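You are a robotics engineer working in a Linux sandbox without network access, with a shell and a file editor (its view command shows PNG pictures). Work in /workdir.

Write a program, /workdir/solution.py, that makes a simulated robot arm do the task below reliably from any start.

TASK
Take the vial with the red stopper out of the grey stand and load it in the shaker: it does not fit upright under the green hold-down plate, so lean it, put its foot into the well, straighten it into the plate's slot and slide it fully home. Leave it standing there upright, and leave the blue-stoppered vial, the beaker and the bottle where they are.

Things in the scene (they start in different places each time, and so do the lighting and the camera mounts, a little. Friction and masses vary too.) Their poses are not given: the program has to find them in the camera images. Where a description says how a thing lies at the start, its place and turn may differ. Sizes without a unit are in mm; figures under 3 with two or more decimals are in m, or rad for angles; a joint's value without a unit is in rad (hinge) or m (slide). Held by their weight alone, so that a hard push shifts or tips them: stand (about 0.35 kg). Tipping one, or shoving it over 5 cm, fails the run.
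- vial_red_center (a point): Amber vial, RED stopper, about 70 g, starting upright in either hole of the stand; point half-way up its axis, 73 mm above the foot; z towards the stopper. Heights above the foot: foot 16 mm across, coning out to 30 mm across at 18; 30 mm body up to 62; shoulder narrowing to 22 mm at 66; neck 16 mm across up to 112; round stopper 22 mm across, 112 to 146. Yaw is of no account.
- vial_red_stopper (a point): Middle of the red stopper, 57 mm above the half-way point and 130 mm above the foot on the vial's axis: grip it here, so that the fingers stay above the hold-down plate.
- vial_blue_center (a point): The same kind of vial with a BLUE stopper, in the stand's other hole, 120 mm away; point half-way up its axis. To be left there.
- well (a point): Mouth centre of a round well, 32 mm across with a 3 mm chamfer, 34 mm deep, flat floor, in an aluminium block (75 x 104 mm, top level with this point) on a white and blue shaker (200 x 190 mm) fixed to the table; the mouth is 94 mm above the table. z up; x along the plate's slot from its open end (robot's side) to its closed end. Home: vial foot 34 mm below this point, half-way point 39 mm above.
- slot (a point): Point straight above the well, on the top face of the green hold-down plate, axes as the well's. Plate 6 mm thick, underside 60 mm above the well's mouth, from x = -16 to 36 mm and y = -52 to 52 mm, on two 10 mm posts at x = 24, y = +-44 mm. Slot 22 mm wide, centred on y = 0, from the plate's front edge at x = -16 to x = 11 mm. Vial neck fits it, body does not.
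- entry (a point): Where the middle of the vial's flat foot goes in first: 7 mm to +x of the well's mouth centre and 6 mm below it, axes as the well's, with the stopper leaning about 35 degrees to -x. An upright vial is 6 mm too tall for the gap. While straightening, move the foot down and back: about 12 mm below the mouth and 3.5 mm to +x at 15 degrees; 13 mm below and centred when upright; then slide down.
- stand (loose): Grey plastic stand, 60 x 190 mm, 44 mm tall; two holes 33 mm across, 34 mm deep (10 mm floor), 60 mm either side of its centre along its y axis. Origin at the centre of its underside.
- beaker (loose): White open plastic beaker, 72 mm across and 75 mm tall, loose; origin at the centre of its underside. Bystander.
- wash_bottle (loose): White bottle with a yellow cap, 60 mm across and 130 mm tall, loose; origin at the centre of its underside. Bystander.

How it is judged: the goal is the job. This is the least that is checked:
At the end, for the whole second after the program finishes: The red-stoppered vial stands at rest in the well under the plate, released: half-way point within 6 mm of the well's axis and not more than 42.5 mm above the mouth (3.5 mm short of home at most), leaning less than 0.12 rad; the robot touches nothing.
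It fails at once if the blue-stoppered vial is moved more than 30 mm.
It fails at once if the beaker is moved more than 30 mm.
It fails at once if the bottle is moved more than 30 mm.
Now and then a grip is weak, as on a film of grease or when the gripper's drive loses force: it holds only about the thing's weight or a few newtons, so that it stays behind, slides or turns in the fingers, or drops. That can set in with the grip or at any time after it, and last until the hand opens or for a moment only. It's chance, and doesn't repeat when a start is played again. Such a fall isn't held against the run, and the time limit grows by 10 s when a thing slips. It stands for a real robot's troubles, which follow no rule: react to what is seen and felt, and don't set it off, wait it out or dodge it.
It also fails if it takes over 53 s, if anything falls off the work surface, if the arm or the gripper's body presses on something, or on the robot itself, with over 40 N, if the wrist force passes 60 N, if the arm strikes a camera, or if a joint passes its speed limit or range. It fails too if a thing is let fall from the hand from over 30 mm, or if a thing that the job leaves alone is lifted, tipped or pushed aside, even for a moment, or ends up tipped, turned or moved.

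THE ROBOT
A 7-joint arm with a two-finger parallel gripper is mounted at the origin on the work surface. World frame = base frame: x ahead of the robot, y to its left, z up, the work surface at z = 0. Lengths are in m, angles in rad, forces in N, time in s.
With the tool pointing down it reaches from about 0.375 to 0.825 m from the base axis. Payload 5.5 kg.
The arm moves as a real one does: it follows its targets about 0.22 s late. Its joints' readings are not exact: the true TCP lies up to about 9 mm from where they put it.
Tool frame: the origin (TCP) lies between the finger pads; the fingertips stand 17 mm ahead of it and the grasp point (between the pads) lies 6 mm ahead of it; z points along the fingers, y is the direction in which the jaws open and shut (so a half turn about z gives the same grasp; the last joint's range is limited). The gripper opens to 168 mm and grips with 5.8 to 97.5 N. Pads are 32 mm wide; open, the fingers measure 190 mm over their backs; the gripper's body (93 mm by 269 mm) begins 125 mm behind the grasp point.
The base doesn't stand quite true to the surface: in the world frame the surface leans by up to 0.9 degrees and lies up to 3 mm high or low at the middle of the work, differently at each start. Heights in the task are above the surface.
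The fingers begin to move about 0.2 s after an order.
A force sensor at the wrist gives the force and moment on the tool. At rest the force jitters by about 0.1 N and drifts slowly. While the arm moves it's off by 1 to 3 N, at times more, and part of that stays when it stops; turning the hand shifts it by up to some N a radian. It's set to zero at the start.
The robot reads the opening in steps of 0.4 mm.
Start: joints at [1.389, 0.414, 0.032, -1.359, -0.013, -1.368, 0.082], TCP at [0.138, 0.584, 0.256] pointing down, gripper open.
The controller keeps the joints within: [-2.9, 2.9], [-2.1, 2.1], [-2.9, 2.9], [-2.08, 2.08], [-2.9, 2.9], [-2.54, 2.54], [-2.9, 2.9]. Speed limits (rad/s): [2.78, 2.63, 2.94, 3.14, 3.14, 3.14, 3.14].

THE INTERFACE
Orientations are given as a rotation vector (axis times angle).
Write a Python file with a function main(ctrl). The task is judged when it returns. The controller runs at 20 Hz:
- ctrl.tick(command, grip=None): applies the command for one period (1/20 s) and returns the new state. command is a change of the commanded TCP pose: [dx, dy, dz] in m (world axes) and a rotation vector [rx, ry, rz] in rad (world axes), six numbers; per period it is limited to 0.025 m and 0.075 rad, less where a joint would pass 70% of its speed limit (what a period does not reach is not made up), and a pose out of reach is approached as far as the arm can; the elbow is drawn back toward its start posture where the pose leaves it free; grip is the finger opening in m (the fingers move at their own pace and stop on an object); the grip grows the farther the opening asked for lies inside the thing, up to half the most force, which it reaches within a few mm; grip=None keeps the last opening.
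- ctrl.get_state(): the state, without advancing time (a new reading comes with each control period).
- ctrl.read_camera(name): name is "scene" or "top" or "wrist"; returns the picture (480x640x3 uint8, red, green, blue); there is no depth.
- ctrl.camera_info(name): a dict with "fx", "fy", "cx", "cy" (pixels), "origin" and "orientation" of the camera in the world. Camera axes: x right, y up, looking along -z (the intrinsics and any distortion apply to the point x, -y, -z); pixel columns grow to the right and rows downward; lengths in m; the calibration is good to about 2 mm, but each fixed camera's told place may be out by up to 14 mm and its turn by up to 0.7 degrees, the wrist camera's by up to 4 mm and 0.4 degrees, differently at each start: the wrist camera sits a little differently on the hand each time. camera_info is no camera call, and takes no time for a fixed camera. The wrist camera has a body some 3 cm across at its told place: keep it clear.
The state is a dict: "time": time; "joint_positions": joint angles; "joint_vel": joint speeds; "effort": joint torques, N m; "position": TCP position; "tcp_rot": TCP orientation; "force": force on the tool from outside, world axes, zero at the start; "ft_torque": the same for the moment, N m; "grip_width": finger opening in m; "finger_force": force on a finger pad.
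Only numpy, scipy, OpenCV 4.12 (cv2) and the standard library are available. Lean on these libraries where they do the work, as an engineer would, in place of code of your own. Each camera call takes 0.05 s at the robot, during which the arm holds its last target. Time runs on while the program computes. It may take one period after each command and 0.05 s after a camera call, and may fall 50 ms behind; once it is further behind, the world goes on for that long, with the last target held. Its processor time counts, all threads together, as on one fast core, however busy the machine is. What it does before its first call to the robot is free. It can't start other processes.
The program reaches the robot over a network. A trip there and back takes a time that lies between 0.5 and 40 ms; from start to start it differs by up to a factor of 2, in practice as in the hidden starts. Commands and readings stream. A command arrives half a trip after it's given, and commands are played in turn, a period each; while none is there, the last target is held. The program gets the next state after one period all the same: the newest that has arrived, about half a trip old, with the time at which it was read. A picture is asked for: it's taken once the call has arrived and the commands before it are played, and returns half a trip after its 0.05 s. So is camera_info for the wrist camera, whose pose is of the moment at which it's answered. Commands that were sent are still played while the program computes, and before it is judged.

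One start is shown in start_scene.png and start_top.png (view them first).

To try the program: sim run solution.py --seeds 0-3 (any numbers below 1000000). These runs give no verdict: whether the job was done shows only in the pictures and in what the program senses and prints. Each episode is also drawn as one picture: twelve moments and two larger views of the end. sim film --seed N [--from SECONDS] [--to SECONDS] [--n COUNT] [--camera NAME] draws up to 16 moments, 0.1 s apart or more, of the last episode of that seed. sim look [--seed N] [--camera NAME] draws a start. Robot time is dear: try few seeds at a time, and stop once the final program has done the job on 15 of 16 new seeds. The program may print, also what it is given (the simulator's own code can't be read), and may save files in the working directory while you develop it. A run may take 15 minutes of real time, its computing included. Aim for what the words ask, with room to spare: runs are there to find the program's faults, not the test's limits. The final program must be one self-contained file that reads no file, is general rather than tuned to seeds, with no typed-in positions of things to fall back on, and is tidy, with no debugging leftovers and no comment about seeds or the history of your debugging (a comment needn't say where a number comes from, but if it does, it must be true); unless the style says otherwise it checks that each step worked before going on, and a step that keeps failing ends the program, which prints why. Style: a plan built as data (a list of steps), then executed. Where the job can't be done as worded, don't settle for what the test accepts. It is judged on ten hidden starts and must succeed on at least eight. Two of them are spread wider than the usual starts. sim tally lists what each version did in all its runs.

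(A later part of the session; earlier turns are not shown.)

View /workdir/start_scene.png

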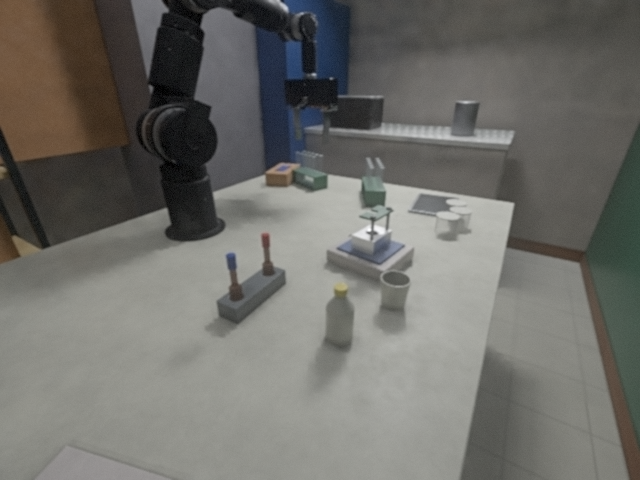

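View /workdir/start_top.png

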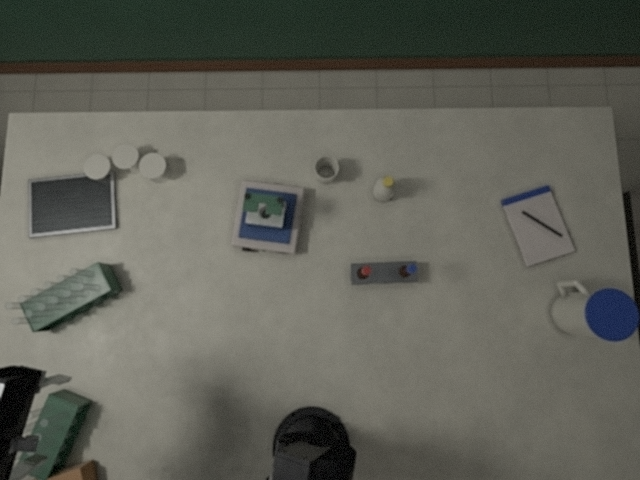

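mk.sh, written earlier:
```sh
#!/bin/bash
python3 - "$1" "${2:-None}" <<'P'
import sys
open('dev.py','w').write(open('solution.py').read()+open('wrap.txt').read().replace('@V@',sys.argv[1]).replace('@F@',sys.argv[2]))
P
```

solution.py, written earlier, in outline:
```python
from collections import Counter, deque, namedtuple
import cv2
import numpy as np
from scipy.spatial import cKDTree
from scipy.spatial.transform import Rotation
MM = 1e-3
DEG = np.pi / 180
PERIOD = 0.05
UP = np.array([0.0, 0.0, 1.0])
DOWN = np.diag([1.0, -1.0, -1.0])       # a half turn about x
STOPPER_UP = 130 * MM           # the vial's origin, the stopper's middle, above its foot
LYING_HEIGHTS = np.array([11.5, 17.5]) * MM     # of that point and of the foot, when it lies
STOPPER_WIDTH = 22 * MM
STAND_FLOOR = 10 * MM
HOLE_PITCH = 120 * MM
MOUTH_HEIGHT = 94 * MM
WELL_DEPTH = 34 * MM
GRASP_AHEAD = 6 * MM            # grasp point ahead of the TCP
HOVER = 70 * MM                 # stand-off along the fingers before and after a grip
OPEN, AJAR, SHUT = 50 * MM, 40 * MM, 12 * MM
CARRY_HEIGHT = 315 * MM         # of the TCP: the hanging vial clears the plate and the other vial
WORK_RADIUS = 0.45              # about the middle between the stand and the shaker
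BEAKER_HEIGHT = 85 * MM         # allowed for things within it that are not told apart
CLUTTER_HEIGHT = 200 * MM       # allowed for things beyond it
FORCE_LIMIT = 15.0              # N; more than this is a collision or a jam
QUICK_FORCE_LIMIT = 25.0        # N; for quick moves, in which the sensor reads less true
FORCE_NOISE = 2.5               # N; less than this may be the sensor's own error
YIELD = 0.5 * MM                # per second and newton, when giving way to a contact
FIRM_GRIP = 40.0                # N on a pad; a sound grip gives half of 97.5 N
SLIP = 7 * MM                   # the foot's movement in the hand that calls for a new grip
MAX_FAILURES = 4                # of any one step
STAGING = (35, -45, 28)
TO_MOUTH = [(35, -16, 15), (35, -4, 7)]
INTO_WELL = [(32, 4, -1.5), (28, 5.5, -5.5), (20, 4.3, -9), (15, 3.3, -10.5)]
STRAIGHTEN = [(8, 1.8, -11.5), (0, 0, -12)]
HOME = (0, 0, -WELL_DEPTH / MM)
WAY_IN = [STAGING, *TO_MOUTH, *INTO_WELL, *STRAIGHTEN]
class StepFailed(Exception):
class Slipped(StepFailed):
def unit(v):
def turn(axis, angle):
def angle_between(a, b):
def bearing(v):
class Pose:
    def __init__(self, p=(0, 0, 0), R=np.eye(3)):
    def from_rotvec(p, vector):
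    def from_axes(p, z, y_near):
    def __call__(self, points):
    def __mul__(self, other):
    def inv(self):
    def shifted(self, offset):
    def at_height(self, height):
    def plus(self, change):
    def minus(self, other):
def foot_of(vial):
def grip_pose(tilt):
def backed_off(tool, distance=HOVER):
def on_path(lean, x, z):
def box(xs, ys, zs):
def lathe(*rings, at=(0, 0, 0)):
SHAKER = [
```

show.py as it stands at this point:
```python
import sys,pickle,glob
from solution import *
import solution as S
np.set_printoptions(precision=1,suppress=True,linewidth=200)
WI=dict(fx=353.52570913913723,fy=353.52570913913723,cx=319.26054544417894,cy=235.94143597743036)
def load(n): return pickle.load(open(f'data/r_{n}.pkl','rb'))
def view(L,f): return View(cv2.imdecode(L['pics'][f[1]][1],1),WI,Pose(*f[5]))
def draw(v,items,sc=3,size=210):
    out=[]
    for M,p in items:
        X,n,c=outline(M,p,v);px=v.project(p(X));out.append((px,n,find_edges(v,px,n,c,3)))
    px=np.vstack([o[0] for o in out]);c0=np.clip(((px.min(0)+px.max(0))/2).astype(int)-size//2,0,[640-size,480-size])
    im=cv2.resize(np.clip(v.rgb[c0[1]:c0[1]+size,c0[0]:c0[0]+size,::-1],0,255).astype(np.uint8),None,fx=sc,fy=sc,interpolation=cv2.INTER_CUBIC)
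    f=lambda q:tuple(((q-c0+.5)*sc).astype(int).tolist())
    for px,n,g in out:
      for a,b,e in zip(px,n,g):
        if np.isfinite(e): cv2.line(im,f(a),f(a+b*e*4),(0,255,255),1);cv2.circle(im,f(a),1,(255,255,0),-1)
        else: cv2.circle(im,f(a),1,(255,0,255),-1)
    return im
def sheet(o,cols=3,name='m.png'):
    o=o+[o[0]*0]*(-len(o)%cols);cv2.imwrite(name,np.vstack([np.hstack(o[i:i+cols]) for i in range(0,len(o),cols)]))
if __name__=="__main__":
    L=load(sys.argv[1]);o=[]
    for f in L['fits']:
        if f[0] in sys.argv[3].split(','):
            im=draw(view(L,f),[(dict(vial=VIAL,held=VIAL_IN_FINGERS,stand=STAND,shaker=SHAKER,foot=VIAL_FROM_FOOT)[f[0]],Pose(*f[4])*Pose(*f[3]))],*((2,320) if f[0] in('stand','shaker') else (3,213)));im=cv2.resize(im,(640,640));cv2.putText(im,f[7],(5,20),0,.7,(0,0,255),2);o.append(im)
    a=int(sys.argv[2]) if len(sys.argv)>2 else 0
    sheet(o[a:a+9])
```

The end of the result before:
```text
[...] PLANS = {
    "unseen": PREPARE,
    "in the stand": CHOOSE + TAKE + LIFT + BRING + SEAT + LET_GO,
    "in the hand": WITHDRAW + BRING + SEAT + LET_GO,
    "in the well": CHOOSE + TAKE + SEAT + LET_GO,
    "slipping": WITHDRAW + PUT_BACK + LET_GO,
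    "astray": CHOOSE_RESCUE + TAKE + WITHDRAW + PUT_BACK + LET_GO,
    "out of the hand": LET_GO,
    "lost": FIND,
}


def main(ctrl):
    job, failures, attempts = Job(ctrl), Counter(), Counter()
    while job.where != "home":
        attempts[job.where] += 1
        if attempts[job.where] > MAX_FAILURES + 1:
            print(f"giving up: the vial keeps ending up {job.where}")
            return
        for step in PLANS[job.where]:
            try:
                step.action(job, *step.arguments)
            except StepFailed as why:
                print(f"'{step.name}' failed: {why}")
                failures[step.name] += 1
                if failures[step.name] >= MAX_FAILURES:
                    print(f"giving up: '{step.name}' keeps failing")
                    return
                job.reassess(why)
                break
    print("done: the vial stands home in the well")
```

```bash
cd /workdir && python3 -c "import solution" && sed -n 1,600p solution.py
```

```bash
cd /workdir && sed -n 600,1200p solution.py; cat mk.sh; sim tally
```

```text
"""Load the red-stoppered vial into the shaker's well, under the hold-down plate.

The top camera finds things roughly. The wrist camera measures them by fitting outline models,
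so that the held vial and the well are compared in one and the same picture. The stopper is
gripped with the tool tilted, which keeps the whole leaning movement within the arm's reach.
The job is a list of steps; when a step's check fails, a new list is made for wherever the
vial has got to.
"""
from collections import Counter, deque, namedtuple

import cv2
import numpy as np
from scipy.spatial import cKDTree
from scipy.spatial.transform import Rotation

cv2.setNumThreads(1)

MM = 1e-3
DEG = np.pi / 180
PERIOD = 0.05
UP = np.array([0.0, 0.0, 1.0])
DOWN = np.diag([1.0, -1.0, -1.0])       # a half turn about x

STOPPER_UP = 130 * MM           # the vial's origin, the stopper's middle, above its foot
LYING_HEIGHTS = np.array([11.5, 17.5]) * MM     # of that point and of the foot, when it lies
STOPPER_WIDTH = 22 * MM
STAND_FLOOR = 10 * MM
HOLE_PITCH = 120 * MM
MOUTH_HEIGHT = 94 * MM
WELL_DEPTH = 34 * MM
GRASP_AHEAD = 6 * MM            # grasp point ahead of the TCP
HOVER = 70 * MM                 # stand-off along the fingers before and after a grip
OPEN, AJAR, SHUT = 50 * MM, 40 * MM, 12 * MM
CARRY_HEIGHT = 315 * MM         # of the TCP: the hanging vial clears the plate and the other vial
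WORK_RADIUS = 0.45              # about the middle between the stand and the shaker
BEAKER_HEIGHT = 85 * MM         # allowed for things within it that are not told apart
CLUTTER_HEIGHT = 200 * MM       # allowed for things beyond it
FORCE_LIMIT = 15.0              # N; more than this is a collision or a jam
QUICK_FORCE_LIMIT = 25.0        # N; for quick moves, in which the sensor reads less true
FORCE_NOISE = 2.5               # N; less than this may be the sensor's own error
YIELD = 0.5 * MM                # per second and newton, when giving way to a contact
FIRM_GRIP = 40.0                # N on a pad; a sound grip gives half of 97.5 N
SLIP = 7 * MM                   # the foot's movement in the hand that calls for a new grip
MAX_FAILURES = 4                # of any one step

# The foot's way into the well: (lean in degrees, x and z in mm from the mouth's centre).
STAGING = (35, -45, 28)
TO_MOUTH = [(35, -16, 15), (35, -4, 7)]
INTO_WELL = [(32, 4, -1.5), (28, 5.5, -5.5), (20, 4.3, -9), (15, 3.3, -10.5)]
STRAIGHTEN = [(8, 1.8, -11.5), (0, 0, -12)]
HOME = (0, 0, -WELL_DEPTH / MM)
WAY_IN = [STAGING, *TO_MOUTH, *INTO_WELL, *STRAIGHTEN]


class StepFailed(Exception):
    """A step's check did not hold."""


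class Slipped(StepFailed):
    """The vial has moved in the fingers or left them."""


# ---------------------------------------------------------------- geometry

def unit(v):
    return v / np.linalg.norm(v)


def turn(axis, angle):
    return Rotation.from_euler(axis, angle).as_matrix()


def angle_between(a, b):
    return float(np.arccos(np.clip(unit(a) @ unit(b), -1, 1)))


def bearing(v):
    return float(np.arctan2(v[1], v[0]))


class Pose:
    """A rigid frame: `a * b` chains frames, `a(points)` maps points out of one."""

    def __init__(self, p=(0, 0, 0), R=np.eye(3)):
        self.p, self.R = np.array(p, float), R

    @staticmethod
    def from_rotvec(p, vector):
        return Pose(p, Rotation.from_rotvec(np.array(vector)).as_matrix())

    @staticmethod
    def from_axes(p, z, y_near):
        z = unit(z)
        x = unit(np.cross(y_near, z))
        return Pose(p, np.column_stack([x, np.cross(z, x), z]))

    def __call__(self, points):
        return np.asarray(points) @ self.R.T + self.p

    def __mul__(self, other):
        return Pose(self(other.p), self.R @ other.R)

    x = property(lambda self: self.R[:, 0])
    y = property(lambda self: self.R[:, 1])
    z = property(lambda self: self.R[:, 2])

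    def inv(self):
        return Pose(-self.p @ self.R, self.R.T)

    def shifted(self, offset):
        return Pose(self.p + offset, self.R)

    def at_height(self, height):
        return self.shifted((height - self.p[2]) * UP)

    def plus(self, change):
        """This frame after a shift and a turn (six numbers, in the parent's axes)."""
        return Pose(self.p + change[:3], Rotation.from_rotvec(change[3:]).as_matrix() @ self.R)

    def minus(self, other):
        return np.r_[self.p - other.p, Rotation.from_matrix(self.R @ other.R.T).as_rotvec()]


def foot_of(vial):
    return vial.p - STOPPER_UP * vial.z


def grip_pose(tilt):
    """The tool in the vial's frame, gripping the stopper tilted towards +x."""
    return Pose(R=turn("y", tilt) @ DOWN) * Pose((0, 0, -GRASP_AHEAD))


def backed_off(tool, distance=HOVER):
    return tool.shifted(-distance * tool.z)


def on_path(lean, x, z):
    """The vial in the well's frame at a point of the foot's way."""
    return Pose((x * MM, 0, z * MM), turn("y", -lean * DEG)) * Pose(STOPPER_UP * UP)


def box(xs, ys, zs):
    return MM * np.array([(x, y, z) for x in xs for y in ys for z in zs], float)


def lathe(*rings, at=(0, 0, 0)):
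    """Corners of a round convex part, given its (height, radius) rings in mm."""
    a = np.linspace(0, 2 * np.pi, 32, endpoint=False)
    return MM * (np.vstack([np.c_[r * np.cos(a), r * np.sin(a), np.full_like(a, z)]
                            for z, r in rings]) + at)


# ---------------------------------------------------------------- vision

# A model is a list of convex parts (corners, colour, layer). A part hides the outline of the
# parts in its own and in lower layers; a part without a colour does nothing else.
SHAKER = [
    (box((-74.2, 74.2), (-74.2, 74.2), (-52, -44)), "blue", 0),
    (box((-39, 39), (-52, 52), (-44, 0)), None, 1),
    (box((-16, 13), (11, 52), (60, 66)), "green", 2),
    (box((-16, 13), (-52, -11), (60, 66)), "green", 2),
    (box((11, 36), (-52, 52), (60, 66)), "green", 2),
    (lathe((66, 8), (75, 8), at=(24, 44, 0)), None, 3),
    (lathe((66, 8), (75, 8), at=(24, -44, 0)), None, 3),
]
# The faceted body and stopper look slightly thinner than their nominal radii.
VIAL = [(lathe(*rings, at=-STOPPER_UP / MM * UP), "warm", 0) for rings in (
    [(0, 8), (18, 14.75), (62, 14.75), (66, 11)], [(66, 8), (112, 8)], [(112, 10.7), (146, 10.7)])]
VIAL_FROM_FOOT = [(corners + STOPPER_UP * UP, colour, layer) for corners, colour, layer in VIAL]
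VIAL_IN_FINGERS = VIAL + [(box((-6, 6), (s * 12, s * 20), (-8, 10)), None, 1) for s in (1, -1)]
# The stand's frame is that of a vial standing in the red vial's hole, y towards the other hole.
# Only its top face counts: the lower edges merge with their mirror image in the table.
STAND_BLOCK = box((-30, 30), (-35, 155), (-140, -96))
STAND_TOP = [(box((-30, 30), (-35, 155), (-96,)), "any", 0)]
RED_IN_STAND, BLUE_IN_STAND = [
    [(lathe(*rings, at=(0, y, -130)), colour, 1) for rings, colour in (
        ([(34, 17.5)], None), ([(34, 14.75), (62, 14.75), (66, 11)], "warm"),
        ([(66, 8), (112, 8)], "warm"), ([(112, 10.7), (146, 10.7)], stopper))]
    for y, stopper in ((0, "warm"), (HOLE_PITCH / MM, "blue"))]
FULL_STAND = STAND_TOP + BLUE_IN_STAND + RED_IN_STAND
STAND = STAND_TOP + BLUE_IN_STAND + [(corners, None, 1) for corners, _, _ in RED_IN_STAND]

COLOURS = {
    "green": lambda r, g, b: (g - r > 0.1 * g + 1) & (g - b > 0.02 * g),
    "blue": lambda r, g, b: b - np.maximum(r, g) > 0.12 * b + 2,
    "warm": lambda r, g, b: r - g > 0.12 * r + 2,           # stopper, or amber over any ground
    "red": lambda r, g, b: (r - g > 0.3 * r + 5) & (abs(g - b) < 0.16 * (r - b)),
    "yellow": lambda r, g, b: (g - b > 0.3 * g + 5) & (abs(r - g) < 0.22 * r),
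}
LUMA = np.array([0.299, 0.587, 0.114], np.float32)

Blob = namedtuple("Blob", "centre pixels")
Fit = namedtuple("Fit", "pose confirmed share")


def pad_model(opening):
    """The two finger pads' faces in the tool's frame, with the fingers behind them."""
    half = opening / MM / 2
    return [part for s in (1, -1) for part in (
        (box((-16, 16), (s * half,), (-15, 15)), "dark", 0),
        (box((-14, 24), (s * (half + 4), s * (half + 12)), (-60, 15)), None, 1))]


def camera_pose(info):
    """The camera's frame with x right, y down and z ahead."""
    return Pose.from_rotvec(info["origin"], info["orientation"]) * Pose(R=DOWN)


class View:
    """A white-balanced picture and the camera that took it."""

    def __init__(self, picture, info, pose):
        self.f = np.array([info["fx"], info["fy"]])
        self.c = np.array([info["cx"], info["cy"]])
        self.pose = pose
        sample = picture[::8, ::8].reshape(-1, 3).astype(np.float32)
        light = sample.sum(1)
        white = np.median(sample[light >= np.median(light)], axis=0)
        self.rgb = picture.astype(np.float32) * (white.mean() / white)

    def project(self, points):
        q = self.pose.inv()(points)
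        return q[..., :2] / q[..., 2:] * self.f + self.c

    def rays(self, pixels):
        q = (np.asarray(pixels, float) - self.c) / self.f
        return np.concatenate([q, np.ones_like(q[..., :1])], -1) @ self.pose.R.T

    def on_level(self, pixels, height):
        d = self.rays(pixels)
        return self.pose.p + d * (height - self.pose.p[2]) / d[..., 2:]

    def mask(self, colour):
        return COLOURS[colour](*cv2.split(cv2.blur(self.rgb, (3, 3))))

    def edge_pixels(self):
        light = cv2.GaussianBlur(self.rgb @ LUMA, (0, 0), 1.2)
        grey = np.clip(light * 128 / np.median(light), 0, 255).astype(np.uint8)
        return np.argwhere(cv2.Canny(grey, 25, 50))[::2, ::-1]

    def blobs(self, colour, least):
        """Patches of a colour with at least so many pixels."""
        count, labels, stats, centres = cv2.connectedComponentsWithStats(
            self.mask(colour).astype(np.uint8))
        found = []
        for k in range(1, count):
            x, y, w, h, area = stats[k]
            if area >= least:
                pixels = np.argwhere(labels[y:y + h, x:x + w] == k)[:, ::-1] + (x, y)
                found.append(Blob(centres[k], pixels))
        return found


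def outline(model, pose, view):
    """Points on a model's outline in a view: model points, outward normals and colours."""
    hulls = []
    for corners, _, _ in model:
        px = view.project(pose(corners)).astype(np.float32)
        order = cv2.convexHull(px, returnPoints=False).ravel()
        along = px[np.roll(order, -1)] - px[order]
        length = np.linalg.norm(along, axis=1) + 1e-9
        normal = np.c_[along[:, 1], -along[:, 0]] / length[:, None]
        hulls.append((corners[order], length, normal, (normal * px[order]).sum(1)))
    points, normals, colours = [], [], []
    for k, (_, colour, layer) in enumerate(model):
        if colour is None:
            continue
        ring, length, normal, _ = hulls[k]
        ends = np.cumsum(length)
        at = np.arange(0.5, min(ends[-1], 2000) - 0.01, 2.0)
        side = np.searchsorted(ends, at)
        rest = ((ends[side] - at) / length[side])[:, None]
        X = ring[side] * rest + np.roll(ring, -1, axis=0)[side] * (1 - rest)
        outside = view.project(pose(X)) + 2 * normal[side]
        keep = np.ones(len(X), bool)
        for j, (_, _, other_normal, offset) in enumerate(hulls):
            if j != k and model[j][2] >= layer:
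                keep &= (outside @ other_normal.T - offset).max(1) > 1.0
        points.append(X[keep])
        normals.append(normal[side][keep])
        colours += [colour] * keep.sum()
    return np.vstack(points), np.vstack(normals), np.array(colours)


def find_edges(view, pixels, normals, colours, reach):
    """How far along each normal the colour really ends (px); NaN where that is not seen."""
    steps = np.arange(-reach - 3.5, reach + 4.75, 0.5)
    grid = (pixels[:, None] + steps[:, None] * normals[:, None]).astype(np.float32)
    rgb = cv2.remap(view.rgb, grid, None, cv2.INTER_LINEAR, borderMode=cv2.BORDER_REPLICATE)
    light = rgb @ LUMA
    inside = light < 0.87 * light[:, -3:].mean(1, keepdims=True)        # the colour "dark"
    for colour in COLOURS.keys() & set(colours):
        inside[colours == colour] = COLOURS[colour](*np.moveaxis(rgb[colours == colour], 2, 0))
    i = np.arange(7, len(steps) - 9)
    ends = inside[:, i] & inside[:, i - 4] & ~inside[:, i + 1] & ~inside[:, i + 5]
    nearest = i[np.where(ends, np.abs(steps[i]), np.inf).argmin(1)]
    slope = np.abs(light[:, 2:] - light[:, :-2])
    plain = colours == "any"                                            # any step in brightness
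    nearest[plain] = i[(slope[plain][:, i - 1] / (1 + (steps[i] / reach) ** 2)).argmax(1)]

    # Colour is blurred in the pictures and brightness is sharp, so brightness places the edge.
    # Of several steps in brightness the outermost counts: the others are lit bevels.
    rows = np.arange(len(pixels))[:, None]
    near = nearest[:, None] - 1 + np.arange(-3, 6)
    here = slope[rows, near]
    peaks = ((here >= slope[rows, near - 1]) & (here >= slope[rows, near + 1])
             & (here > np.maximum(6, 0.5 * here.max(1, keepdims=True))))
    outermost = np.where(peaks, near, near[:, :1]).max(1)
    around = np.arange(-2, 3)
    hump = slope[rows, outermost[:, None] + around]
    hump = np.maximum(hump - 0.4 * hump[:, 2:3], 0) + 1e-6
    found = steps[outermost + 1] + 0.5 * hump @ around / hump.sum(1)
    return np.where((plain | ends.any(1)) & peaks.any(1), found, np.nan)


def fit(model, guess, views, doubt_mm, doubt_deg, reaches=(8, 5, 3, 2), frame=Pose()):
    """Fit a model's outline to the views, starting from a guess with the given doubts.

    The guess, its doubts and the result are in `frame`. The result also tells how many of the
    outline's points the pictures confirm, and what share of them that is.
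    """
    trust = np.r_[np.ones(3) * doubt_mm * MM, np.ones(3) * doubt_deg * DEG] ** -2
    pose = guess
    for reach in reaches:
        rows, gaps = [], []
        for view in views:
            X, normals, colours = outline(model, frame * pose, view)
            X = pose(X)
            pixels = view.project(frame(X))
            gaps.append(find_edges(view, pixels, normals, colours, reach))
            slope = np.column_stack([((view.project(frame(X + e)) - pixels) * normals).sum(1)
                                     for e in 1e-5 * np.eye(3)]) / 1e-5
            rows.append(np.hstack([slope, np.cross(X - pose.p, slope)]))
        J, gap = np.vstack(rows), np.concatenate(gaps)
        seen, gap = np.isfinite(gap), np.nan_to_num(gap)
        step, pull = np.zeros(6), trust * guess.minus(pose)
        for scale in np.geomspace(reach, max(0.5, reach / 6), 5):
            weighted = J.T * (4 * seen / (1 + ((gap - J @ step) / scale) ** 2) ** 2)
            step = np.linalg.solve(weighted @ J + np.diag(trust), weighted @ gap + pull)
        pose = pose.plus(step)
    good = seen & (np.abs(gap - J @ step) < 1.0)
    return Fit(pose, int(good.sum()), float(good.mean()))


def fit_vial(guess, views, doubt_mm, doubt_deg, model=VIAL, reaches=(8, 5, 3, 2)):
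    """Fit the vial with doubts along its own axes, keeping its turn about the long one."""
    found = fit(model, Pose(), views, doubt_mm, doubt_deg, reaches, frame=guess)
    pose = guess * found.pose
    return found._replace(pose=Pose.from_axes(pose.p, pose.z, guess.y))


def triangulate(views, pixels):
    """The point nearest to the rays through one pixel of each view."""
    rays = [unit(view.rays(pixel)) for view, pixel in zip(views, pixels)]
    across = [np.eye(3) - np.outer(ray, ray) for ray in rays]
    return np.linalg.solve(sum(across), sum(A @ view.pose.p for A, view in zip(across, views)))


def red_vial_in(view, near):
    """Pixels of the red stopper nearest to a place and of the middle of its whole vial."""
    expected = view.project(near)
    stopper = min(view.blobs("red", 80), default=None,
                  key=lambda blob: np.linalg.norm(blob.centre - expected) - len(blob.pixels) / 5)
    if stopper is None:
        raise StepFailed("the red stopper is not in the picture")
    whole = min(view.blobs("warm", 80),
                key=lambda blob: np.linalg.norm(blob.pixels - stopper.centre, axis=1).min())
    return stopper.centre, whole.centre


def find_plate(view, least):
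    """Rough pose of the well, from the green patch of the plate's size on the blue deck."""
    blue = view.on_level(np.argwhere(view.mask("blue"))[::3, ::-1], MOUTH_HEIGHT - 44 * MM)
    best, well = 0, None
    for blob in view.blobs("green", least):
        points = view.on_level(blob.pixels, MOUTH_HEIGHT + 64 * MM)
        centre, size, angle = cv2.minAreaRect((points[:, :2] / MM).astype(np.float32))
        below = view.on_level(blob.centre, MOUTH_HEIGHT - 44 * MM)
        support = (np.linalg.norm(blue - below, axis=1) < 0.1).sum()
        if 70 < max(size) < 135 and support > best:
            x = turn("z", (angle + (90 if size[0] > size[1] else 0)) * DEG)[:, 0]
            x = x * np.sign(x[:2] @ centre)                 # the slot opens towards the robot
            best = support
            well = Pose(np.r_[centre, 0] * MM + MOUTH_HEIGHT * UP - 10 * MM * x,
                        turn("z", bearing(x)))
    if well is None:
        raise StepFailed("the shaker's green plate is not in the picture")
    return well


def spots(view, colour, height, least):
    """Where the patches of a colour are if they lie at that height, the largest first."""
    blobs = sorted(view.blobs(colour, least), key=lambda blob: -len(blob.pixels))
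    places = [view.on_level(blob.centre, height) for blob in blobs]
    return [p for p in places if 0.15 < np.hypot(*p[:2]) < 0.95 and p[0] > 0]


def find_stand(view, height, up, least):
    """Rough pose of the stand, from a red and a blue stopper a hole's pitch apart."""
    blues = spots(view, "blue", height, least)
    for red in spots(view, "red", height, least):
        misfits = [abs(np.linalg.norm(blue - red) - HOLE_PITCH) for blue in blues]
        if min(misfits, default=np.inf) < 25 * MM:
            return Pose.from_axes(red, up, blues[np.argmin(misfits)] - red)
    raise StepFailed("no red stopper beside a blue one in the picture")


# ---------------------------------------------------------------- the arm

JOINT_AXES = np.array([(0, 0, 1), (0, 1, 0), (0, 0, 1), (0, -1, 0), (0, 0, 1), (0, -1, 0),
                       (0, 0, 1)], float)
JOINT_LIMITS = np.array([2.9, 2.1, 2.9, 2.08, 2.9, 2.4, 2.9])    # joint 6: hand clear of forearm
JOINT_SPEED = 1.45
# What follows joints 1, 3, 5 and 7, fitted to the robot's own joint and TCP readings.
LINKS = np.array([(0, 0.0998, 0.33498), (0, -0.08268, 0.47196), (0, -0.05984, 0.4137),
                  (0, 0, 0.42735)])
FLANGE = turn("z", np.pi)


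def forward(joints):
    pose = Pose()
    for k, R in enumerate(Rotation.from_rotvec(JOINT_AXES * joints[:, None]).as_matrix()):
        pose = pose * Pose(R @ LINKS[k // 2] if k % 2 == 0 else np.zeros(3), R)
    return pose * Pose(R=FLANGE)


def inverse(poses):
    """Elbow-up joints for each tool pose, and the room (rad) left to limits and singularities."""
    R = np.array([pose.R for pose in poses])
    wrist = np.array([pose.p for pose in poses]) - LINKS[3, 2] * R[:, :, 2]
    radius, height = np.hypot(wrist[:, 0], wrist[:, 1]), wrist[:, 2] - LINKS[0, 2]
    upper, q = LINKS[1, 2], np.zeros((len(poses), 7))
    for _ in range(5):
        aside = LINKS[0, 1] + LINKS[1, 1] + LINKS[2, 1] * np.cos(q[:, 4])
        crank = -LINKS[2, 1] * np.sin(q[:, 4])
        fore, out = np.hypot(LINKS[2, 2], crank), np.sqrt(np.maximum(radius**2 - aside**2, 1e-6))
        bend = np.arccos(np.clip((out**2 + height**2 - upper**2 - fore**2) / (2 * upper * fore),
                                 -1, 1))
        q[:, 0] = np.arctan2(wrist[:, 1], wrist[:, 0]) - np.arctan2(aside, out)
        q[:, 1] = np.arctan2(out, height) - np.arctan2(fore * np.sin(bend),
                                                       upper + fore * np.cos(bend))
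        q[:, 3] = np.arctan2(crank, LINKS[2, 2]) - bend
        M = turn("ZY", np.c_[q[:, 0], q[:, 1] - q[:, 3]]).transpose(0, 2, 1) @ R @ FLANGE.T
        q[:, 4] = np.arctan2(M[:, 1, 2], M[:, 0, 2])
        q[:, 5] = -np.arccos(np.clip(M[:, 2, 2], -1, 1))
        q[:, 6] = np.arctan2(M[:, 2, 1], -M[:, 2, 0])
    room = np.c_[JOINT_LIMITS - np.abs(q), (bend - 0.3) / 2, -q[:, 5] - 0.2].min(1)
    return q, room


# Points on the fingers, the gripper's body, the camera and the wrist, in the tool's frame.
FINGER_POINTS = box((-17, 0, 17), (-32, -20, 20, 32), (17, -5, -30, -60, -90))
BULK_POINTS = np.vstack([box((-47, 0, 47), np.linspace(-135, 135, 11), (-119, -160, -200)),
                         box((65, 95), (-35, -5), (-205, -240)),
                         box((-65, 0, 65), (-65, 0, 65), (-260, -320, -380, -440))])


class Arm:
    """Smooth, force-guarded movements and wrist pictures."""

    def __init__(self, ctrl):
        self.ctrl = ctrl
        self.wrist_info = ctrl.camera_info("wrist")
        self.state = ctrl.get_state()
        self.target = self.pose
        self.mount = self.pose.inv() * camera_pose(self.wrist_info)
        self.opening = None
        self.carrying = False
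        self.wary = False               # stop as soon as the grip weakens
        self.given = np.zeros(3)        # how far the arm has given way to contacts
        self.forces = deque([np.zeros(3)], maxlen=3)
        self.tare()

    @property
    def pose(self):
        return Pose.from_rotvec(self.state["position"], self.state["tcp_rot"])

    @property
    def force(self):
        return np.mean(self.forces, axis=0) - self.zero

    @property
    def has_stopper(self):
        return abs(self.state["grip_width"] - STOPPER_WIDTH) < 3 * MM

    @property
    def grips_firmly(self):
        return self.state["finger_force"] > FIRM_GRIP

    def tare(self):
        self.zero = np.mean(self.forces, axis=0)

    def tick(self, target=None):
        target = target or self.target
        self.state = self.ctrl.tick(target.minus(self.target), self.opening)
        self.target = target
        self.forces.append(np.array(self.state["force"]))

    def wait(self, seconds):
        for _ in range(round(seconds / PERIOD)):
            self.tick()

    def guard(self, limit=FORCE_LIMIT):
        if self.carrying and not self.has_stopper:
            self.halt()
            raise Slipped("the vial has left the fingers")
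        if self.carrying and self.wary and not self.grips_firmly:
            self.halt()
            raise (StepFailed if self.grips_firmly else Slipped)("the grip weakened")
        push = np.linalg.norm(self.force)
        if push > limit:
            self.halt()
            raise StepFailed(f"met a force of {push:.0f} N")

    def halt(self):
        """Bring the target, which runs ahead, back to the arm, and ease off whatever it presses on."""
        start, change = self.target, self.pose.minus(self.target)
        count = 1 + int(max(np.linalg.norm(change[:3]) / 0.012, np.linalg.norm(change[3:]) / 0.04))
        for k in range(count):
            self.tick(start.plus(change * (k + 1) / count))
        for _ in range(20):
            if np.linalg.norm(self.force) < FORCE_LIMIT / 2:
                break
            self.tick(self.target.shifted(0.5 * MM * unit(self.force)))
        self.wait(0.35)

    def give_way(self, axes=1.0):
        """The shift for one period that eases the contact force along the given world axes."""
        push = self.force * axes
        size = np.linalg.norm(push)
        return YIELD * PERIOD * push * (1 - FORCE_NOISE / max(size, FORCE_NOISE))

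    def follow(self, poses, speed, spin=1.0, least=1e-6, ramp=0.3, yielding=False,
               limit=FORCE_LIMIT):
        """Pass through the poses and come to rest.

        A leg keeps within `speed` (m/s) and `spin` (rad/s) and takes at least `least` seconds.
        """
        if not yielding:
            self.given = np.zeros(3)
        poses = [self.target.shifted(-self.given), *poses]
        legs = np.array([b.minus(a) for a, b in zip(poses, poses[1:])])
        spans = np.maximum(least, (np.linalg.norm(legs.reshape(-1, 2, 3), axis=2)
                                   / (speed, spin)).max(1))
        ends = np.cumsum(spans)
        pace = np.convolve(np.ones(int(ends[-1] / PERIOD) + 1),
                           np.hanning(round(ramp / PERIOD) + 2)[1:-1])
        times = ends[-1] * np.cumsum(np.r_[pace, np.zeros(16)]) / pace.sum()
        for n, t in enumerate(times):
            k = min(np.searchsorted(ends, t), len(legs) - 1)
            if yielding:
                self.given = np.clip(self.given + self.give_way(), -6 * MM, 6 * MM)
            self.tick(poses[k].plus(legs[k] * (1 - (ends[k] - t) / spans[k])).shifted(self.given))
            self.guard(limit)
            lag, twist = np.linalg.norm(self.target.minus(self.pose).reshape(2, 3), axis=1)
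            if n >= len(pace) + 4 and lag < 1.8 * MM and twist < 0.008:
                break
        if lag > 6 * MM:
            self.target = self.pose
            raise StepFailed("the arm did not reach its target")

    def travel(self, goal, speed=0.42):
        """A long move along the joints' direct way, changing height evenly."""
        start, (end,) = np.array(self.state["joint_positions"]), inverse([goal])[0]
        heights = np.linspace(self.target.p[2], goal.p[2], 9)
        way = [forward(q).at_height(h) for q, h in zip(np.linspace(start, end, 9), heights)]
        self.follow(way[1:-1] + [goal], speed, 1.3, np.abs(end - start).max() / 8 / JOINT_SPEED,
                    ramp=0.5, limit=QUICK_FORCE_LIMIT)
        self.tare()

    def look(self):
        picture = self.ctrl.read_camera("wrist")
        self.state = self.ctrl.get_state()
        return View(picture, self.wrist_info, self.pose * self.mount)

    def look_from(self, name):
        info = self.ctrl.camera_info(name)
        return View(self.ctrl.read_camera(name), info, camera_pose(info))


# ---------------------------------------------------------------- the steps

class Job:
    """What is known of the scene, and the steps that act on it."""

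    def __init__(self, ctrl):
        self.arm = Arm(ctrl)
        self.where = "unseen"   # the vial's whereabouts, a key of PLANS
        self.well = None        # the well's frame
        self.stand = None       # the stand's frame
        self.untouched = True   # both vials still stand as at the start
        self.clutter = None     # a tree of the places of all other things on the table
        self.bottle = None      # the place of the bottle's cap
        self.vial = None        # the red vial's frame while it is not held
        self.rough = None       # its stopper's rough place after a search
        self.held = None        # its frame in the tool's frame while it is held
        self.grip = None        # the tool in the vial's frame for the next grip

    # ---- finding things
```

```text

    def calibrate_camera(self):
        """Correct the wrist camera's place on the hand by where it sees the open finger pads."""
        arm = self.arm
        pads = fit(pad_model(arm.state["grip_width"]), Pose(), [arm.look()], 4, 0.01,
                   reaches=(10, 6, 3, 2), frame=arm.pose)
        if pads.share > 0.4 and np.linalg.norm(pads.pose.p) < 9 * MM:
            arm.mount = pads.pose.inv() * arm.mount
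        else:
            print("finger pads not clearly seen: keeping the wrist camera's place as it is")

    def survey(self):
        view = self.arm.look_from("top")
        self.well = find_plate(view, 60)
        self.stand = find_stand(view, STAND_FLOOR + STOPPER_UP, UP, 6)
        self.bottle = next(iter(spots(view, "yellow", 0.125, 8)), None)
        marks = view.on_level(view.edge_pixels(), 0.04)[:, :2]
        other = ((np.linalg.norm(marks - self.well.p[:2], axis=1) > 0.19)
                 & (np.linalg.norm(marks - self.stand((0, HOLE_PITCH / 2, 0))[:2], axis=1) > 0.15))
        self.clutter = cKDTree(marks[other])

    def look_down(self, place, yaw, height):
        """A wrist picture of a place, from as nearly straight above as the arm can reach."""
        ground = Pose(place, turn("z", yaw)).at_height(0.05)
        tools = [ground * Pose(R=turn("y", tilt * DEG)) * Pose((-back, 0, height - 0.05), DOWN)
                 for tilt in (0, 10, -10, 20, 30) for back in (0.07, 0.04, 0.02)]
        self.arm.opening = OPEN
        self.arm.travel(tools[np.argmax(np.minimum(inverse(tools)[1], 0.1))])
        return self.arm.look()

    def sight_shaker(self):
        view = self.look_down(self.well.p, bearing(self.well.x), 0.25)
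        self.well = find_plate(view, 1000)
        self.measure_well(view, 10, (1.5, 1.5, 5), (12, 8, 5, 3, 2))

    def measure_well(self, view, doubt_mm=4, doubt_deg=0.5, reaches=(8, 4, 2)):
        found = fit(SHAKER, self.well, [view], doubt_mm, doubt_deg, reaches)
        if found.share < 0.25:
            raise StepFailed("the shaker's outline does not match the picture")
        self.well = found.pose

    def sight_stand(self):
        middle = self.stand((0, HOLE_PITCH / 2, 0))
        view = self.look_down(middle, bearing(self.stand.x * np.sign(self.stand.x @ middle)), 0.24)
        height = self.well.p[2] - MOUTH_HEIGHT + STAND_FLOOR + STOPPER_UP
        guess = find_stand(view, height, self.well.z, 100)
        found = fit(FULL_STAND, guess, [view], 10, (0.5, 0.5, 3), (10, 6, 4, 3, 2))
        if found.share < 0.4 or abs(found.pose.p[2] - height) > 20 * MM:
            raise StepFailed("the stand's outline does not match the picture")
        self.stand = found.pose
        self.where = "in the stand"

    def measure_stand(self, view):
        """Place the stand afresh. Its distance shows best in the spacing of the untouched vials;
        later it may have been nudged, but not raised or tipped, so its height is kept."""
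        if self.untouched:
            found = fit(FULL_STAND, self.stand, [view], 3, 0.4, (8, 5, 3, 2))
        else:
            found = fit(STAND, self.stand, [view], (3, 3, 0.1), (0.03, 0.03, 1), (8, 5, 3, 2))
        if found.share > 0.4:
            self.stand = found.pose

    @staticmethod
    def vial_in_hole(view, upright, doubt_mm, leaning):
        """The vial if the view shows it upright, or else near one of the leaning poses."""
        down = Pose(-STOPPER_UP * UP)
        fits = [fit_vial(upright * down, [view], doubt_mm, 0.4, VIAL_FROM_FOOT)]
        if fits[0].share < 0.65:
            fits += [fit_vial(pose * down, [view], (1.5, 1.5, 2), 5, VIAL_FROM_FOOT)
                     for pose in leaning]
        best = max(fits, key=lambda found: found.share + 0.12 * (found is fits[0]))
        return best.pose * down.inv() if best.share > 0.3 else None

    def vial_in_stand(self, view):
        self.measure_stand(view)
        leaning = [self.stand * Pose(-STOPPER_UP * UP, turn("z", side * DEG)) * on_path(7, 3, 0)
                   for side in (0, 90, 180, 270)]
        return self.vial_in_hole(view, self.stand, (2, 2, 0.1), leaning)

    def vial_in_well(self, view):
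        self.measure_well(view)
        leaning = [self.well * on_path(lean, lean / 5, -30 + 0.7 * lean) for lean in range(8, 41, 8)]
        return self.vial_in_hole(view, self.well * on_path(*HOME), (0.5, 0.5, 3), leaning)

    def above_table(self, points):
        table = (self.well(-MOUTH_HEIGHT * UP) + foot_of(self.stand) - STAND_FLOOR * UP) / 2
        return (points - table) @ self.well.z

    def vial_astray(self, view):
        """The vial near where it was last seen. If it lies on the table, that gives its height."""
        guess, doubts = self.vial, (2, 2)
        ends = np.array([guess.p, foot_of(guess)])
        heights = self.above_table(ends)
        if heights.max() < 40 * MM:
            levels = ends[:, 2] - heights + LYING_HEIGHTS
            stopper, foot = map(view.on_level, view.project(ends), levels)
            guess = Pose.from_axes(stopper, stopper - foot, np.cross(stopper - foot, UP))
            doubts = (0.2, 5, 5), (5, 0.1, 0.1)
        found = fit_vial(guess, [view], *doubts, reaches=(14, 8, 5, 3, 2))
        return found.pose if found.share > 0.35 else None

    def measure_vial(self, view):
        look = {"in the stand": self.vial_in_stand, "in the well": self.vial_in_well,
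                "astray": self.vial_astray}[self.where]
        vial = look(view)
        if vial is None:
            raise StepFailed(f"the vial is not seen {self.where}")
        self.vial = Pose.from_axes(vial.p, vial.z, self.vial.y)

    def classify(self, vial):
        """Note a free vial's pose and what that means for the job."""
        self.vial, local = vial, self.well.inv() * vial
        foot = foot_of(local)
        if np.hypot(*foot[:2]) < 14 * MM and foot[2] < 0 and local.z[2] > 0.7:
            home = foot[2] < 3 * MM - WELL_DEPTH and angle_between(local.z, UP) < 4 * DEG
            self.where = "home" if home else "in the well"
        elif np.linalg.norm(vial.p - self.stand.p) < 15 * MM and vial.z[2] > 0.95:
            self.where = "in the stand"
        else:
            self.where = "astray"

    def glance(self):
        """Look for the vial in the stand or the well, whichever the hand is at."""
        view, place = self.arm.look(), self.arm.pose.p
        vial = None
        if np.linalg.norm(place - self.stand.p) < 0.15:
            vial = self.vial_in_stand(view)
        if vial is None and np.linalg.norm(place - self.well(0.12 * UP)) < 0.15:
            vial = self.vial_in_well(view)
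        if vial is None:
            self.where = "lost"
        else:
            self.classify(vial)

    def search(self):
        """Find the red stopper anywhere on the table, roughly."""
        arm = self.arm
        if arm.target.p[2] < 0.24:
            arm.follow([arm.target.at_height(0.25)], 0.25)
        looks = [lambda: arm.look_from("top"), lambda: arm.look_from("scene"),
                 lambda: self.look_down(self.well.p, bearing(self.well.p), 0.4),
                 lambda: self.look_down(self.stand.p, bearing(self.stand.p), 0.4)]
        if self.vial is None:           # the last sighting led nowhere: begin with the wrist
            looks.reverse()
        self.vial = None
        for look in looks:
            seen = spots(look(), "red", 0.04, 20)
            if seen:
                self.rough = seen[0]
                return
        raise StepFailed("the red stopper is nowhere to be seen")

    def pinpoint(self):
        """Measure the vial's pose, whatever it is, from two sides."""
        place = self.rough
        yaw = bearing(place)
        aside = 0.08 * turn("z", yaw)[:, 1]
        if (self.arm.pose.p - place) @ aside < 0:
            aside = -aside
        views = [self.look_down(place + s * aside, yaw, 0.25) for s in (1, -1)]
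        stoppers, middles = zip(*[red_vial_in(view, place) for view in views])
        stopper = triangulate(views, stoppers)
        axis = unit(stopper - triangulate(views, middles))
        found = fit_vial(Pose.from_axes(stopper, axis, np.cross(axis, (0.01, 0, 1))), views, 8, 15,
                         reaches=(14, 8, 5, 3, 2))
        if found.share < 0.3:
            raise StepFailed("the vial's outline does not match the pictures")
        self.classify(found.pose)
        if self.where == "astray":
            self.measure_vial(views[-1])

    # ---- choosing grips

    def clearance(self, tools, points):
        """For each tool pose, the least distance from points of the hand to the known things."""
        world = np.array([tool(points) for tool in tools])
        things = [(self.well, box((-100, 100), (-95, 95), (-94, -44))),
                  (self.well, box((-39, 39), (-53, 53), (-44, 0))),
                  (self.well, box((-16, 36), (-53, 53), (0, 70))),
                  (self.stand, STAND_BLOCK),
                  (self.stand, box((-15, 15), (105, 135), (-130, 16)))]
        if self.bottle is not None:
            things.append((Pose(self.bottle), box((-40, 40), (-40, 40), (-125, 10))))
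        distances = [self.above_table(world)]
        for frame, corners in things:
            local = frame.inv()(world)
            distances.append(np.maximum(corners.min(0) - local, local - corners.max(0)).max(2))
        return np.min(distances, axis=(0, 2))

    def bulk_clearance(self, tools):
        """The same for the hand's bulk, which must keep off the unknown things as well."""
        world = np.array([tool(BULK_POINTS) for tool in tools])
        afield = np.linalg.norm(world[..., :2] - (self.well.p + self.stand.p)[:2] / 2, axis=2)
        gaps = world[..., 2] - np.where(afield < WORK_RADIUS, BEAKER_HEIGHT, CLUTTER_HEIGHT)
        low = gaps < 0
        gaps[low] = self.clutter.query(world[low][:, :2], distance_upper_bound=0.1)[0] - 0.03
        return np.minimum(self.clearance(tools, BULK_POINTS), np.where(low, gaps, np.inf).min(1))

    def best_heading(self, grip, jaws):
        """The vial in its hole, turned so that this grip suits the arm best, and the room left.

        Headings with the jaws near the given direction and both vials in view are preferred.
        """
        vials = [self.stand * Pose(R=turn("z", yaw)) for yaw in np.arange(0, 360, 10) * DEG]
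        tools = [vial * grip for vial in vials]
        room = np.min([inverse(poses)[1] for poses in (
            tools, [backed_off(tool) for tool in tools],
            [tool.at_height(CARRY_HEIGHT) for tool in tools])], axis=0)
        room = np.minimum(room, 10 * (self.bulk_clearance(tools) - 12 * MM))
        score = [min(left, 0.2) - 0.03 * angle_between(tool.y, jaws) - (left < 0)
                 - 0.3 * max(0, abs(vial.x @ self.stand.y) - 0.7)
                 for left, vial, tool in zip(room, vials, tools)]
        best = np.argmax(score)
        return vials[best], room[best]

    def choose_grip(self):
        """Pick the tilt that leaves the joints most room both at the stand and at the well."""
        options = []
        for tilt in np.arange(10, 46, 5) * DEG:
            grip = grip_pose(tilt)
            staging, entry, home = [self.well * on_path(*point) * grip
                                    for point in (STAGING, INTO_WELL[0], HOME)]
            room = inverse([staging.at_height(CARRY_HEIGHT), staging, entry, home,
                            backed_off(home)])[1].min()
            if self.where == "in the stand":
                vial, room_here = self.best_heading(grip, -self.well.y)
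                room = min(room, room_here)
            else:
                vial = Pose.from_axes(self.vial.p, self.vial.z, self.well.y)
            options.append((min(room, 0.2) - 0.1 * abs(tilt - 28 * DEG), room, vial, grip))
        _, room, self.vial, self.grip = max(options, key=lambda option: option[0])
        if room < -0.05:
            raise StepFailed("no grip reaches both the vial and the well")

    def choose_rescue_grip(self):
        """Pick a grip from above on a fallen vial with which it can be stood in the stand."""
        base = Pose.from_axes(self.vial.p, self.vial.z, np.cross(self.vial.z, (0.01, 0, 1)))
        vials = [base * Pose(R=turn("z", roll)) for roll in np.arange(0, 360, 15) * DEG]
        options = []
        for tilt in np.array([20, 35, 50, 60, 70, 80, 90, -50, -60, -70, -80, -90]) * DEG:
            tries = [(vial, backed_off(grip_pose(tilt), short * MM))
                     for vial in vials
                     if (vial * grip_pose(tilt)).z[2] < -0.72 and abs(vial.y[2]) < 0.3
                     for short in (0, 3, 6, 9)]
            if not tries:
                continue
            tools = [vial * grip for vial, grip in tries]
            hovers = [backed_off(tool, HOVER + 0.02) for tool in tools]
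            room = np.minimum(np.minimum(inverse(tools)[1], inverse(hovers)[1]),
                              self.best_heading(grip_pose(tilt), tools[0].y)[1])
            gap = np.min([self.clearance(tools, FINGER_POINTS),
                          self.clearance([backed_off(tool, 0.03) for tool in tools], FINGER_POINTS),
                          self.bulk_clearance(tools) - 8 * MM], axis=0)
            for (vial, grip), tool, left, free in zip(tries, tools, room, gap):
                if left > -0.02 and free > 0.5 * MM:
                    score = (min(left, 0.15) + 40 * min(free, 5 * MM) - 0.15 * abs(tilt)
                             - 0.03 * (tilt < 0) - 10 * np.linalg.norm(grip.p) - 0.2 * abs(tool.y[2]))
                    options.append((score, vial, grip))
        if not options:
            raise StepFailed("the fallen vial lies where no safe grip reaches it")
        _, self.vial, self.grip = max(options, key=lambda option: option[0])

    # ---- taking the vial

    def approach(self):
        arm = self.arm
        arm.opening = OPEN if self.where == "in the stand" else AJAR
        hover = backed_off(self.vial * self.grip, HOVER + 0.02)
        offset, twist = np.linalg.norm(hover.minus(arm.target).reshape(2, 3), axis=1)
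        if self.where == "astray":
            arm.travel(hover.at_height(0.22))
            arm.follow([hover], 0.2)
        elif offset > 0.03 or twist > 0.03:
            arm.travel(hover)
        self.measure_vial(arm.look())

    def grip_vial(self):
        """Put the fingers round the stopper, centre them on it and close."""
        arm = self.arm
        tool = self.vial * self.grip
        if self.where == "astray":      # the fingertips may touch the table
            arm.follow([backed_off(tool, 0.05), backed_off(tool, 0.012)], 0.12)
            arm.follow([tool], 0.015, yielding=True)
        else:
            arm.follow([backed_off(tool, 0.05), tool], 0.12)
        self.measure_vial(arm.look())
        off_centre = (self.vial.p - arm.pose.p) @ tool.y
        if abs(off_centre) > 1.2 * MM:
            arm.follow([arm.pose.shifted(off_centre * tool.y)], 0.05, ramp=0.15)
        arm.tick(arm.target.at_height(arm.pose.p[2] + 0.3 * MM))    # so as not to bear down on it
        self.untouched = False
        for opening in np.r_[np.linspace(29, 19, 6) * MM, [SHUT] * 9]:
            arm.opening = opening
            arm.tick(arm.target.shifted(arm.give_way(UP)))
        if not arm.has_stopper:
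            raise StepFailed("the fingers did not close on the stopper")
        if not arm.grips_firmly:
            raise StepFailed(f"the grip is weak ({arm.state['finger_force']:.1f} N)")
        arm.carrying = True
        held = arm.pose.inv() * self.vial
        self.held = Pose.from_axes(held.p * (1, 0, 1), held.z * (1, 0, 1), held.y * (0, 1, 0))

    def measure_held(self, view, hidden=False):
        """Measure how the vial has slid and turned in the fingers; returns the foot's shift.

        Distance from the camera is hard to see, so it is kept as it was at the grip.
        """
        def attempt(slide, pitch):
            guess = self.arm.pose * self.held * Pose((0, 0, slide * MM), turn("y", pitch * DEG))
            return fit_vial(guess, [view], (0.15, 0.7, 3), (0.5, 4, 0.5), VIAL_IN_FINGERS, (7, 4, 2))

        found = attempt(0, 0)
        if found.share < (0.4 if hidden else 0.7):
            others = [attempt(slide, pitch) for slide in (0, -9, -18)
                      for pitch in (-36, -24, -12, 0, 12, 24) if slide or pitch]
            other = max(others, key=lambda option: option.share)
            found = other if other.share > found.share + 0.08 else found
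        if found.share < 0.3:
            pads = view.project(self.arm.pose((0, 0, GRASP_AHEAD)))
            self.arm.carrying = any(np.linalg.norm(blob.centre - pads) < 50
                                    for blob in view.blobs("red", 400))
            raise Slipped("the vial is not seen as it was gripped")
        before, self.held = self.held, self.arm.pose.inv() * found.pose
        return np.linalg.norm(foot_of(self.held) - foot_of(before))

    def check_hold(self, view, hidden=False):
        moved = self.measure_held(view, hidden)
        if moved > SLIP:
            raise Slipped(f"the vial's foot has moved {moved / MM:.0f} mm in the hand")

    def lift(self, rise):
        """Raise the vial, no higher than carrying height, and see that it comes along."""
        arm = self.arm
        arm.wary = True
        arm.follow([arm.target.at_height(min(arm.target.p[2] + rise, CARRY_HEIGHT))], 0.22,
                   limit=QUICK_FORCE_LIMIT)
        self.check_hold(arm.look(), hidden=rise < WELL_DEPTH)

    # ---- loading it

    def tool_at(self, point):
        return self.well * on_path(*point) * self.held.inv()

    def held_in_well_frame(self):
        """The held vial's lean in degrees and its foot's place in mm."""
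        vial = self.well.inv() * self.arm.pose * self.held
        return angle_between(vial.z, UP) / DEG, foot_of(vial) / MM

    def carry(self):
        arm = self.arm
        arm.travel(self.tool_at(STAGING).at_height(CARRY_HEIGHT), 0.34)
        arm.wary = False                # from here the well is nearer than the stand
        view = arm.look()
        self.check_hold(view)
        self.measure_well(view)

    def guide(self, points, speed):
        """Lead the foot towards the mouth, then measure vial and well in one picture."""
        arm = self.arm
        arm.follow([self.tool_at(point) for point in points], speed, ramp=0.4)
        view = arm.look()
        self.check_hold(view, hidden=points[-1] != STAGING)
        self.measure_well(view)
        if points[-1] == STAGING:
            arm.tare()

    def work_in(self, points):
        """Straighten the vial with its foot in the well, giving way to the walls and the plate.

        The well holds the foot from here on, so only the stopper's way matters.
        """
        lean, _ = self.held_in_well_frame()
        ahead = [self.tool_at(point) for point in points if point[0] < lean - 1]
        if ahead:
            self.arm.follow(ahead, 0.03, 0.24, ramp=0.5, yielding=True)
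            self.measure_well(self.arm.look())

    def slide_home(self):
        """Lower the vial, giving way sideways, until the well's floor is felt."""
        arm = self.arm
        arm.follow([self.tool_at((0, 0, -14)), self.tool_at((0, 0, -20))], 0.025, yielding=True)
        rest, blocked = min(arm.force[2], 1.5), 0.0
        while True:
            short = self.held_in_well_frame()[1][2] - HOME[2]
            pressing = arm.force[2] - rest > FORCE_NOISE
            blocked += PERIOD * pressing
            if short < -6 or (pressing and short < 4) or blocked > 1.5:
                break
            speed = 0.0 if pressing else 0.012 if short > 7 else 0.004
            arm.tick(arm.target.shifted(arm.give_way((1, 1, 0)) - speed * PERIOD * self.well.z))
            arm.guard()
        arm.tick(arm.target.at_height(arm.pose.p[2] + 0.3 * MM))
        if short > 12:
            raise StepFailed(f"the vial is stuck {short:.0f} mm short of home")

    def release(self):
        arm = self.arm
        arm.carrying, arm.opening = False, AJAR
        arm.wait(0.45)
        arm.tare()
        if arm.target.p[2] < CARRY_HEIGHT - HOVER:
            arm.follow([backed_off(arm.target)], 0.18)
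        if arm.state["grip_width"] < AJAR - 5 * MM:
            raise StepFailed("the fingers did not open")

    # ---- making good

    def withdraw(self):
        """Bring the held vial up to carrying height, out of the shaker the way it went in."""
        arm = self.arm
        lean, foot = self.held_in_well_frame()
        way = []
        if np.hypot(*foot[:2]) < 40 and foot[2] < 60:
            way = [self.tool_at(point) for point in reversed(WAY_IN)
                   if point[2] > foot[2] and point[0] > lean - 2]
            if not way or min(inverse(way)[1]) < 0:
                way = [arm.target.shifted(self.well.R @ (-0.045, 0, 0.025))]
            arm.follow(way, 0.05, 0.3, yielding=True)
        over_hole = np.linalg.norm((arm.pose * self.held).p[:2] - self.stand.p[:2]) < 10 * MM
        if arm.target.p[2] < CARRY_HEIGHT - 10 * MM and not (over_hole and self.where == "slipping"):
            arm.follow([arm.target.at_height(CARRY_HEIGHT)], 0.22, limit=QUICK_FORCE_LIMIT)

    def stand_up(self):
        """Stand the held vial in its hole again, where it can be gripped afresh."""
        arm = self.arm
        self.measure_held(arm.look())
        hole, room = self.best_heading(self.held.inv(), arm.pose.y)
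        if room < -0.05:
            raise StepFailed("the stand is out of reach with this hold")
        turned = self.stand.inv() * hole

        def tool_above(height):
            return (self.stand * turned * self.held.inv()).shifted(height * MM * self.stand.z)

        def measure():
            view = arm.look()
            self.measure_held(view)
            self.measure_stand(view)

        if np.linalg.norm((arm.pose * self.held).p[:2] - hole.p[:2]) > 20 * MM:
            arm.travel(tool_above(0).at_height(CARRY_HEIGHT), 0.34)
            measure()
        arm.follow([tool_above(50)], 0.2, 0.8)
        measure()
        arm.tare()
        arm.follow([tool_above(40), tool_above(6)], 0.04, 0.4, yielding=True)

    def reassess(self, why):
        """Note the vial's whereabouts after a failed step."""
        self.arm.wary = False
        if self.where == "unseen":
            return
        if not (self.arm.carrying and self.arm.has_stopper):
            self.arm.carrying = False
            self.where = "out of the hand" if self.arm.opening == SHUT else "lost"
        elif isinstance(why, Slipped) or self.where in ("astray", "slipping"):
            in_hole = np.linalg.norm((self.arm.pose * self.held).p - self.stand.p) < 25 * MM
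            self.where = "out of the hand" if in_hole else "slipping"
        else:
            self.where = "in the hand"


# ---------------------------------------------------------------- the plan

Step = namedtuple("Step", "name action arguments", defaults=[()])

PREPARE = [
    Step("calibrate the wrist camera", Job.calibrate_camera),
    Step("survey the table", Job.survey),
    Step("look at the shaker", Job.sight_shaker),
    Step("look at the stand", Job.sight_stand),
]
CHOOSE = [Step("choose a grip", Job.choose_grip)]
CHOOSE_RESCUE = [Step("choose a grip on the fallen vial", Job.choose_rescue_grip)]
TAKE = [
    Step("approach the vial", Job.approach),
    Step("grip the stopper", Job.grip_vial),
]
LIFT = [
    Step("raise the vial in its hole", Job.lift, (20 * MM,)),
    Step("lift it clear", Job.lift, (CARRY_HEIGHT,)),
]
BRING = [
    Step("carry it to the shaker", Job.carry),
    Step("lower it before the plate", Job.guide, ([STAGING], 0.15)),
    Step("bring the foot to the mouth", Job.guide, (TO_MOUTH, 0.05)),
]
SEAT = [
    Step("put the foot in", Job.work_in, (INTO_WELL,)),
    Step("straighten it", Job.work_in, (STRAIGHTEN,)),
    Step("slide it home", Job.slide_home),
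]
LET_GO = [
    Step("let go", Job.release),
    Step("see where the vial is", Job.glance),
]
WITHDRAW = [Step("draw the vial clear", Job.withdraw)]
PUT_BACK = [Step("stand it in the stand", Job.stand_up)]
FIND = [
    Step("search for the vial", Job.search),
    Step("measure how it lies", Job.pinpoint),
]

# What to do for each of the vial's whereabouts. Every plan ends by finding them anew.
PLANS = {
    "unseen": PREPARE,
    "in the stand": CHOOSE + TAKE + LIFT + BRING + SEAT + LET_GO,
    "in the hand": WITHDRAW + BRING + SEAT + LET_GO,
    "in the well": CHOOSE + TAKE + SEAT + LET_GO,
    "slipping": WITHDRAW + PUT_BACK + LET_GO,
    "astray": CHOOSE_RESCUE + TAKE + WITHDRAW + PUT_BACK + LET_GO,
    "out of the hand": LET_GO,
    "lost": FIND,
}


def main(ctrl):
    job, failures, attempts = Job(ctrl), Counter(), Counter()
    while job.where != "home":
        attempts[job.where] += 1
        if attempts[job.where] > MAX_FAILURES + 1:
            print(f"giving up: the vial keeps ending up {job.where}")
            return
        for step in PLANS[job.where]:
            try:
                step.action(job, *step.arguments)
            except StepFailed as why:
                print(f"'{step.name}' failed: {why}")
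                failures[step.name] += 1
                if failures[step.name] >= MAX_FAILURES:
                    print(f"giving up: '{step.name}' keeps failing")
                    return
                job.reassess(why)
                break
    print("done: the vial stands home in the well")
#!/bin/bash
python3 - "$1" "${2:-None}" <<'P'
import sys
open('dev.py','w').write(open('solution.py').read()+open('wrap.txt').read().replace('@V@',sys.argv[1]).replace('@F@',sys.argv[2]))
P
versions 1-1: 1 runs
version 2, probe1.py: 2 runs, on seeds 0-1; peak wrist force 2 N, highest fall 0 mm, largest shift of a thing to be left alone 0 mm
version 3, dev.py: 3 runs, on seeds 0-2; peak wrist force 19 N, highest fall 0 mm, largest shift of a thing to be left alone 1 mm
version 4, dev.py: 3 runs, on seeds 0-2; peak wrist force 49 N, highest fall 12 mm, largest shift of a thing to be left alone 1 mm
version 5, dev.py: 6 runs, on seeds 0,2-6; peak wrist force 12 N, highest fall 0 mm, largest shift of a thing to be left alone 2 mm
version 6, dev.py: 3 runs, on seeds 2-3,6; peak wrist force 12 N, highest fall 167 mm, largest shift of a thing to be left alone 7 mm
version 7, dev.py: 1 runs, on seeds 10; peak wrist force 3 N, highest fall 3 mm, largest shift of a thing to be left alone 3 mm
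version 8, dev.py: 1 runs, on seeds 11; peak wrist force 3 N, highest fall 113 mm, largest shift of a thing to be left alone 3 mm
version 9, dev.py: 1 runs, on seeds 12; peak wrist force 3 N, highest fall 6 mm, largest shift of a thing to be left alone 2 mm
version 10, dev.py: 1 runs, on seeds 11; peak wrist force 3 N, highest fall 97 mm, largest shift of a thing to be left alone 2 mm
version 11, dev.py: 1 runs, on seeds 13; peak wrist force 10 N, highest fall 0 mm, largest shift of a thing to be left alone 3 mm
version 12, dev.py: 8 runs, on seeds 20-27; peak wrist force 12 N, highest fall 18 mm, largest shift of a thing to be left alone 7 mm
version 13, dev.py: 4 runs, on seeds 23,30-32; peak wrist force 17 N, highest fall 131 mm, largest shift of a thing to be left alone 7 mm
The program as it stands hasn't run.
```

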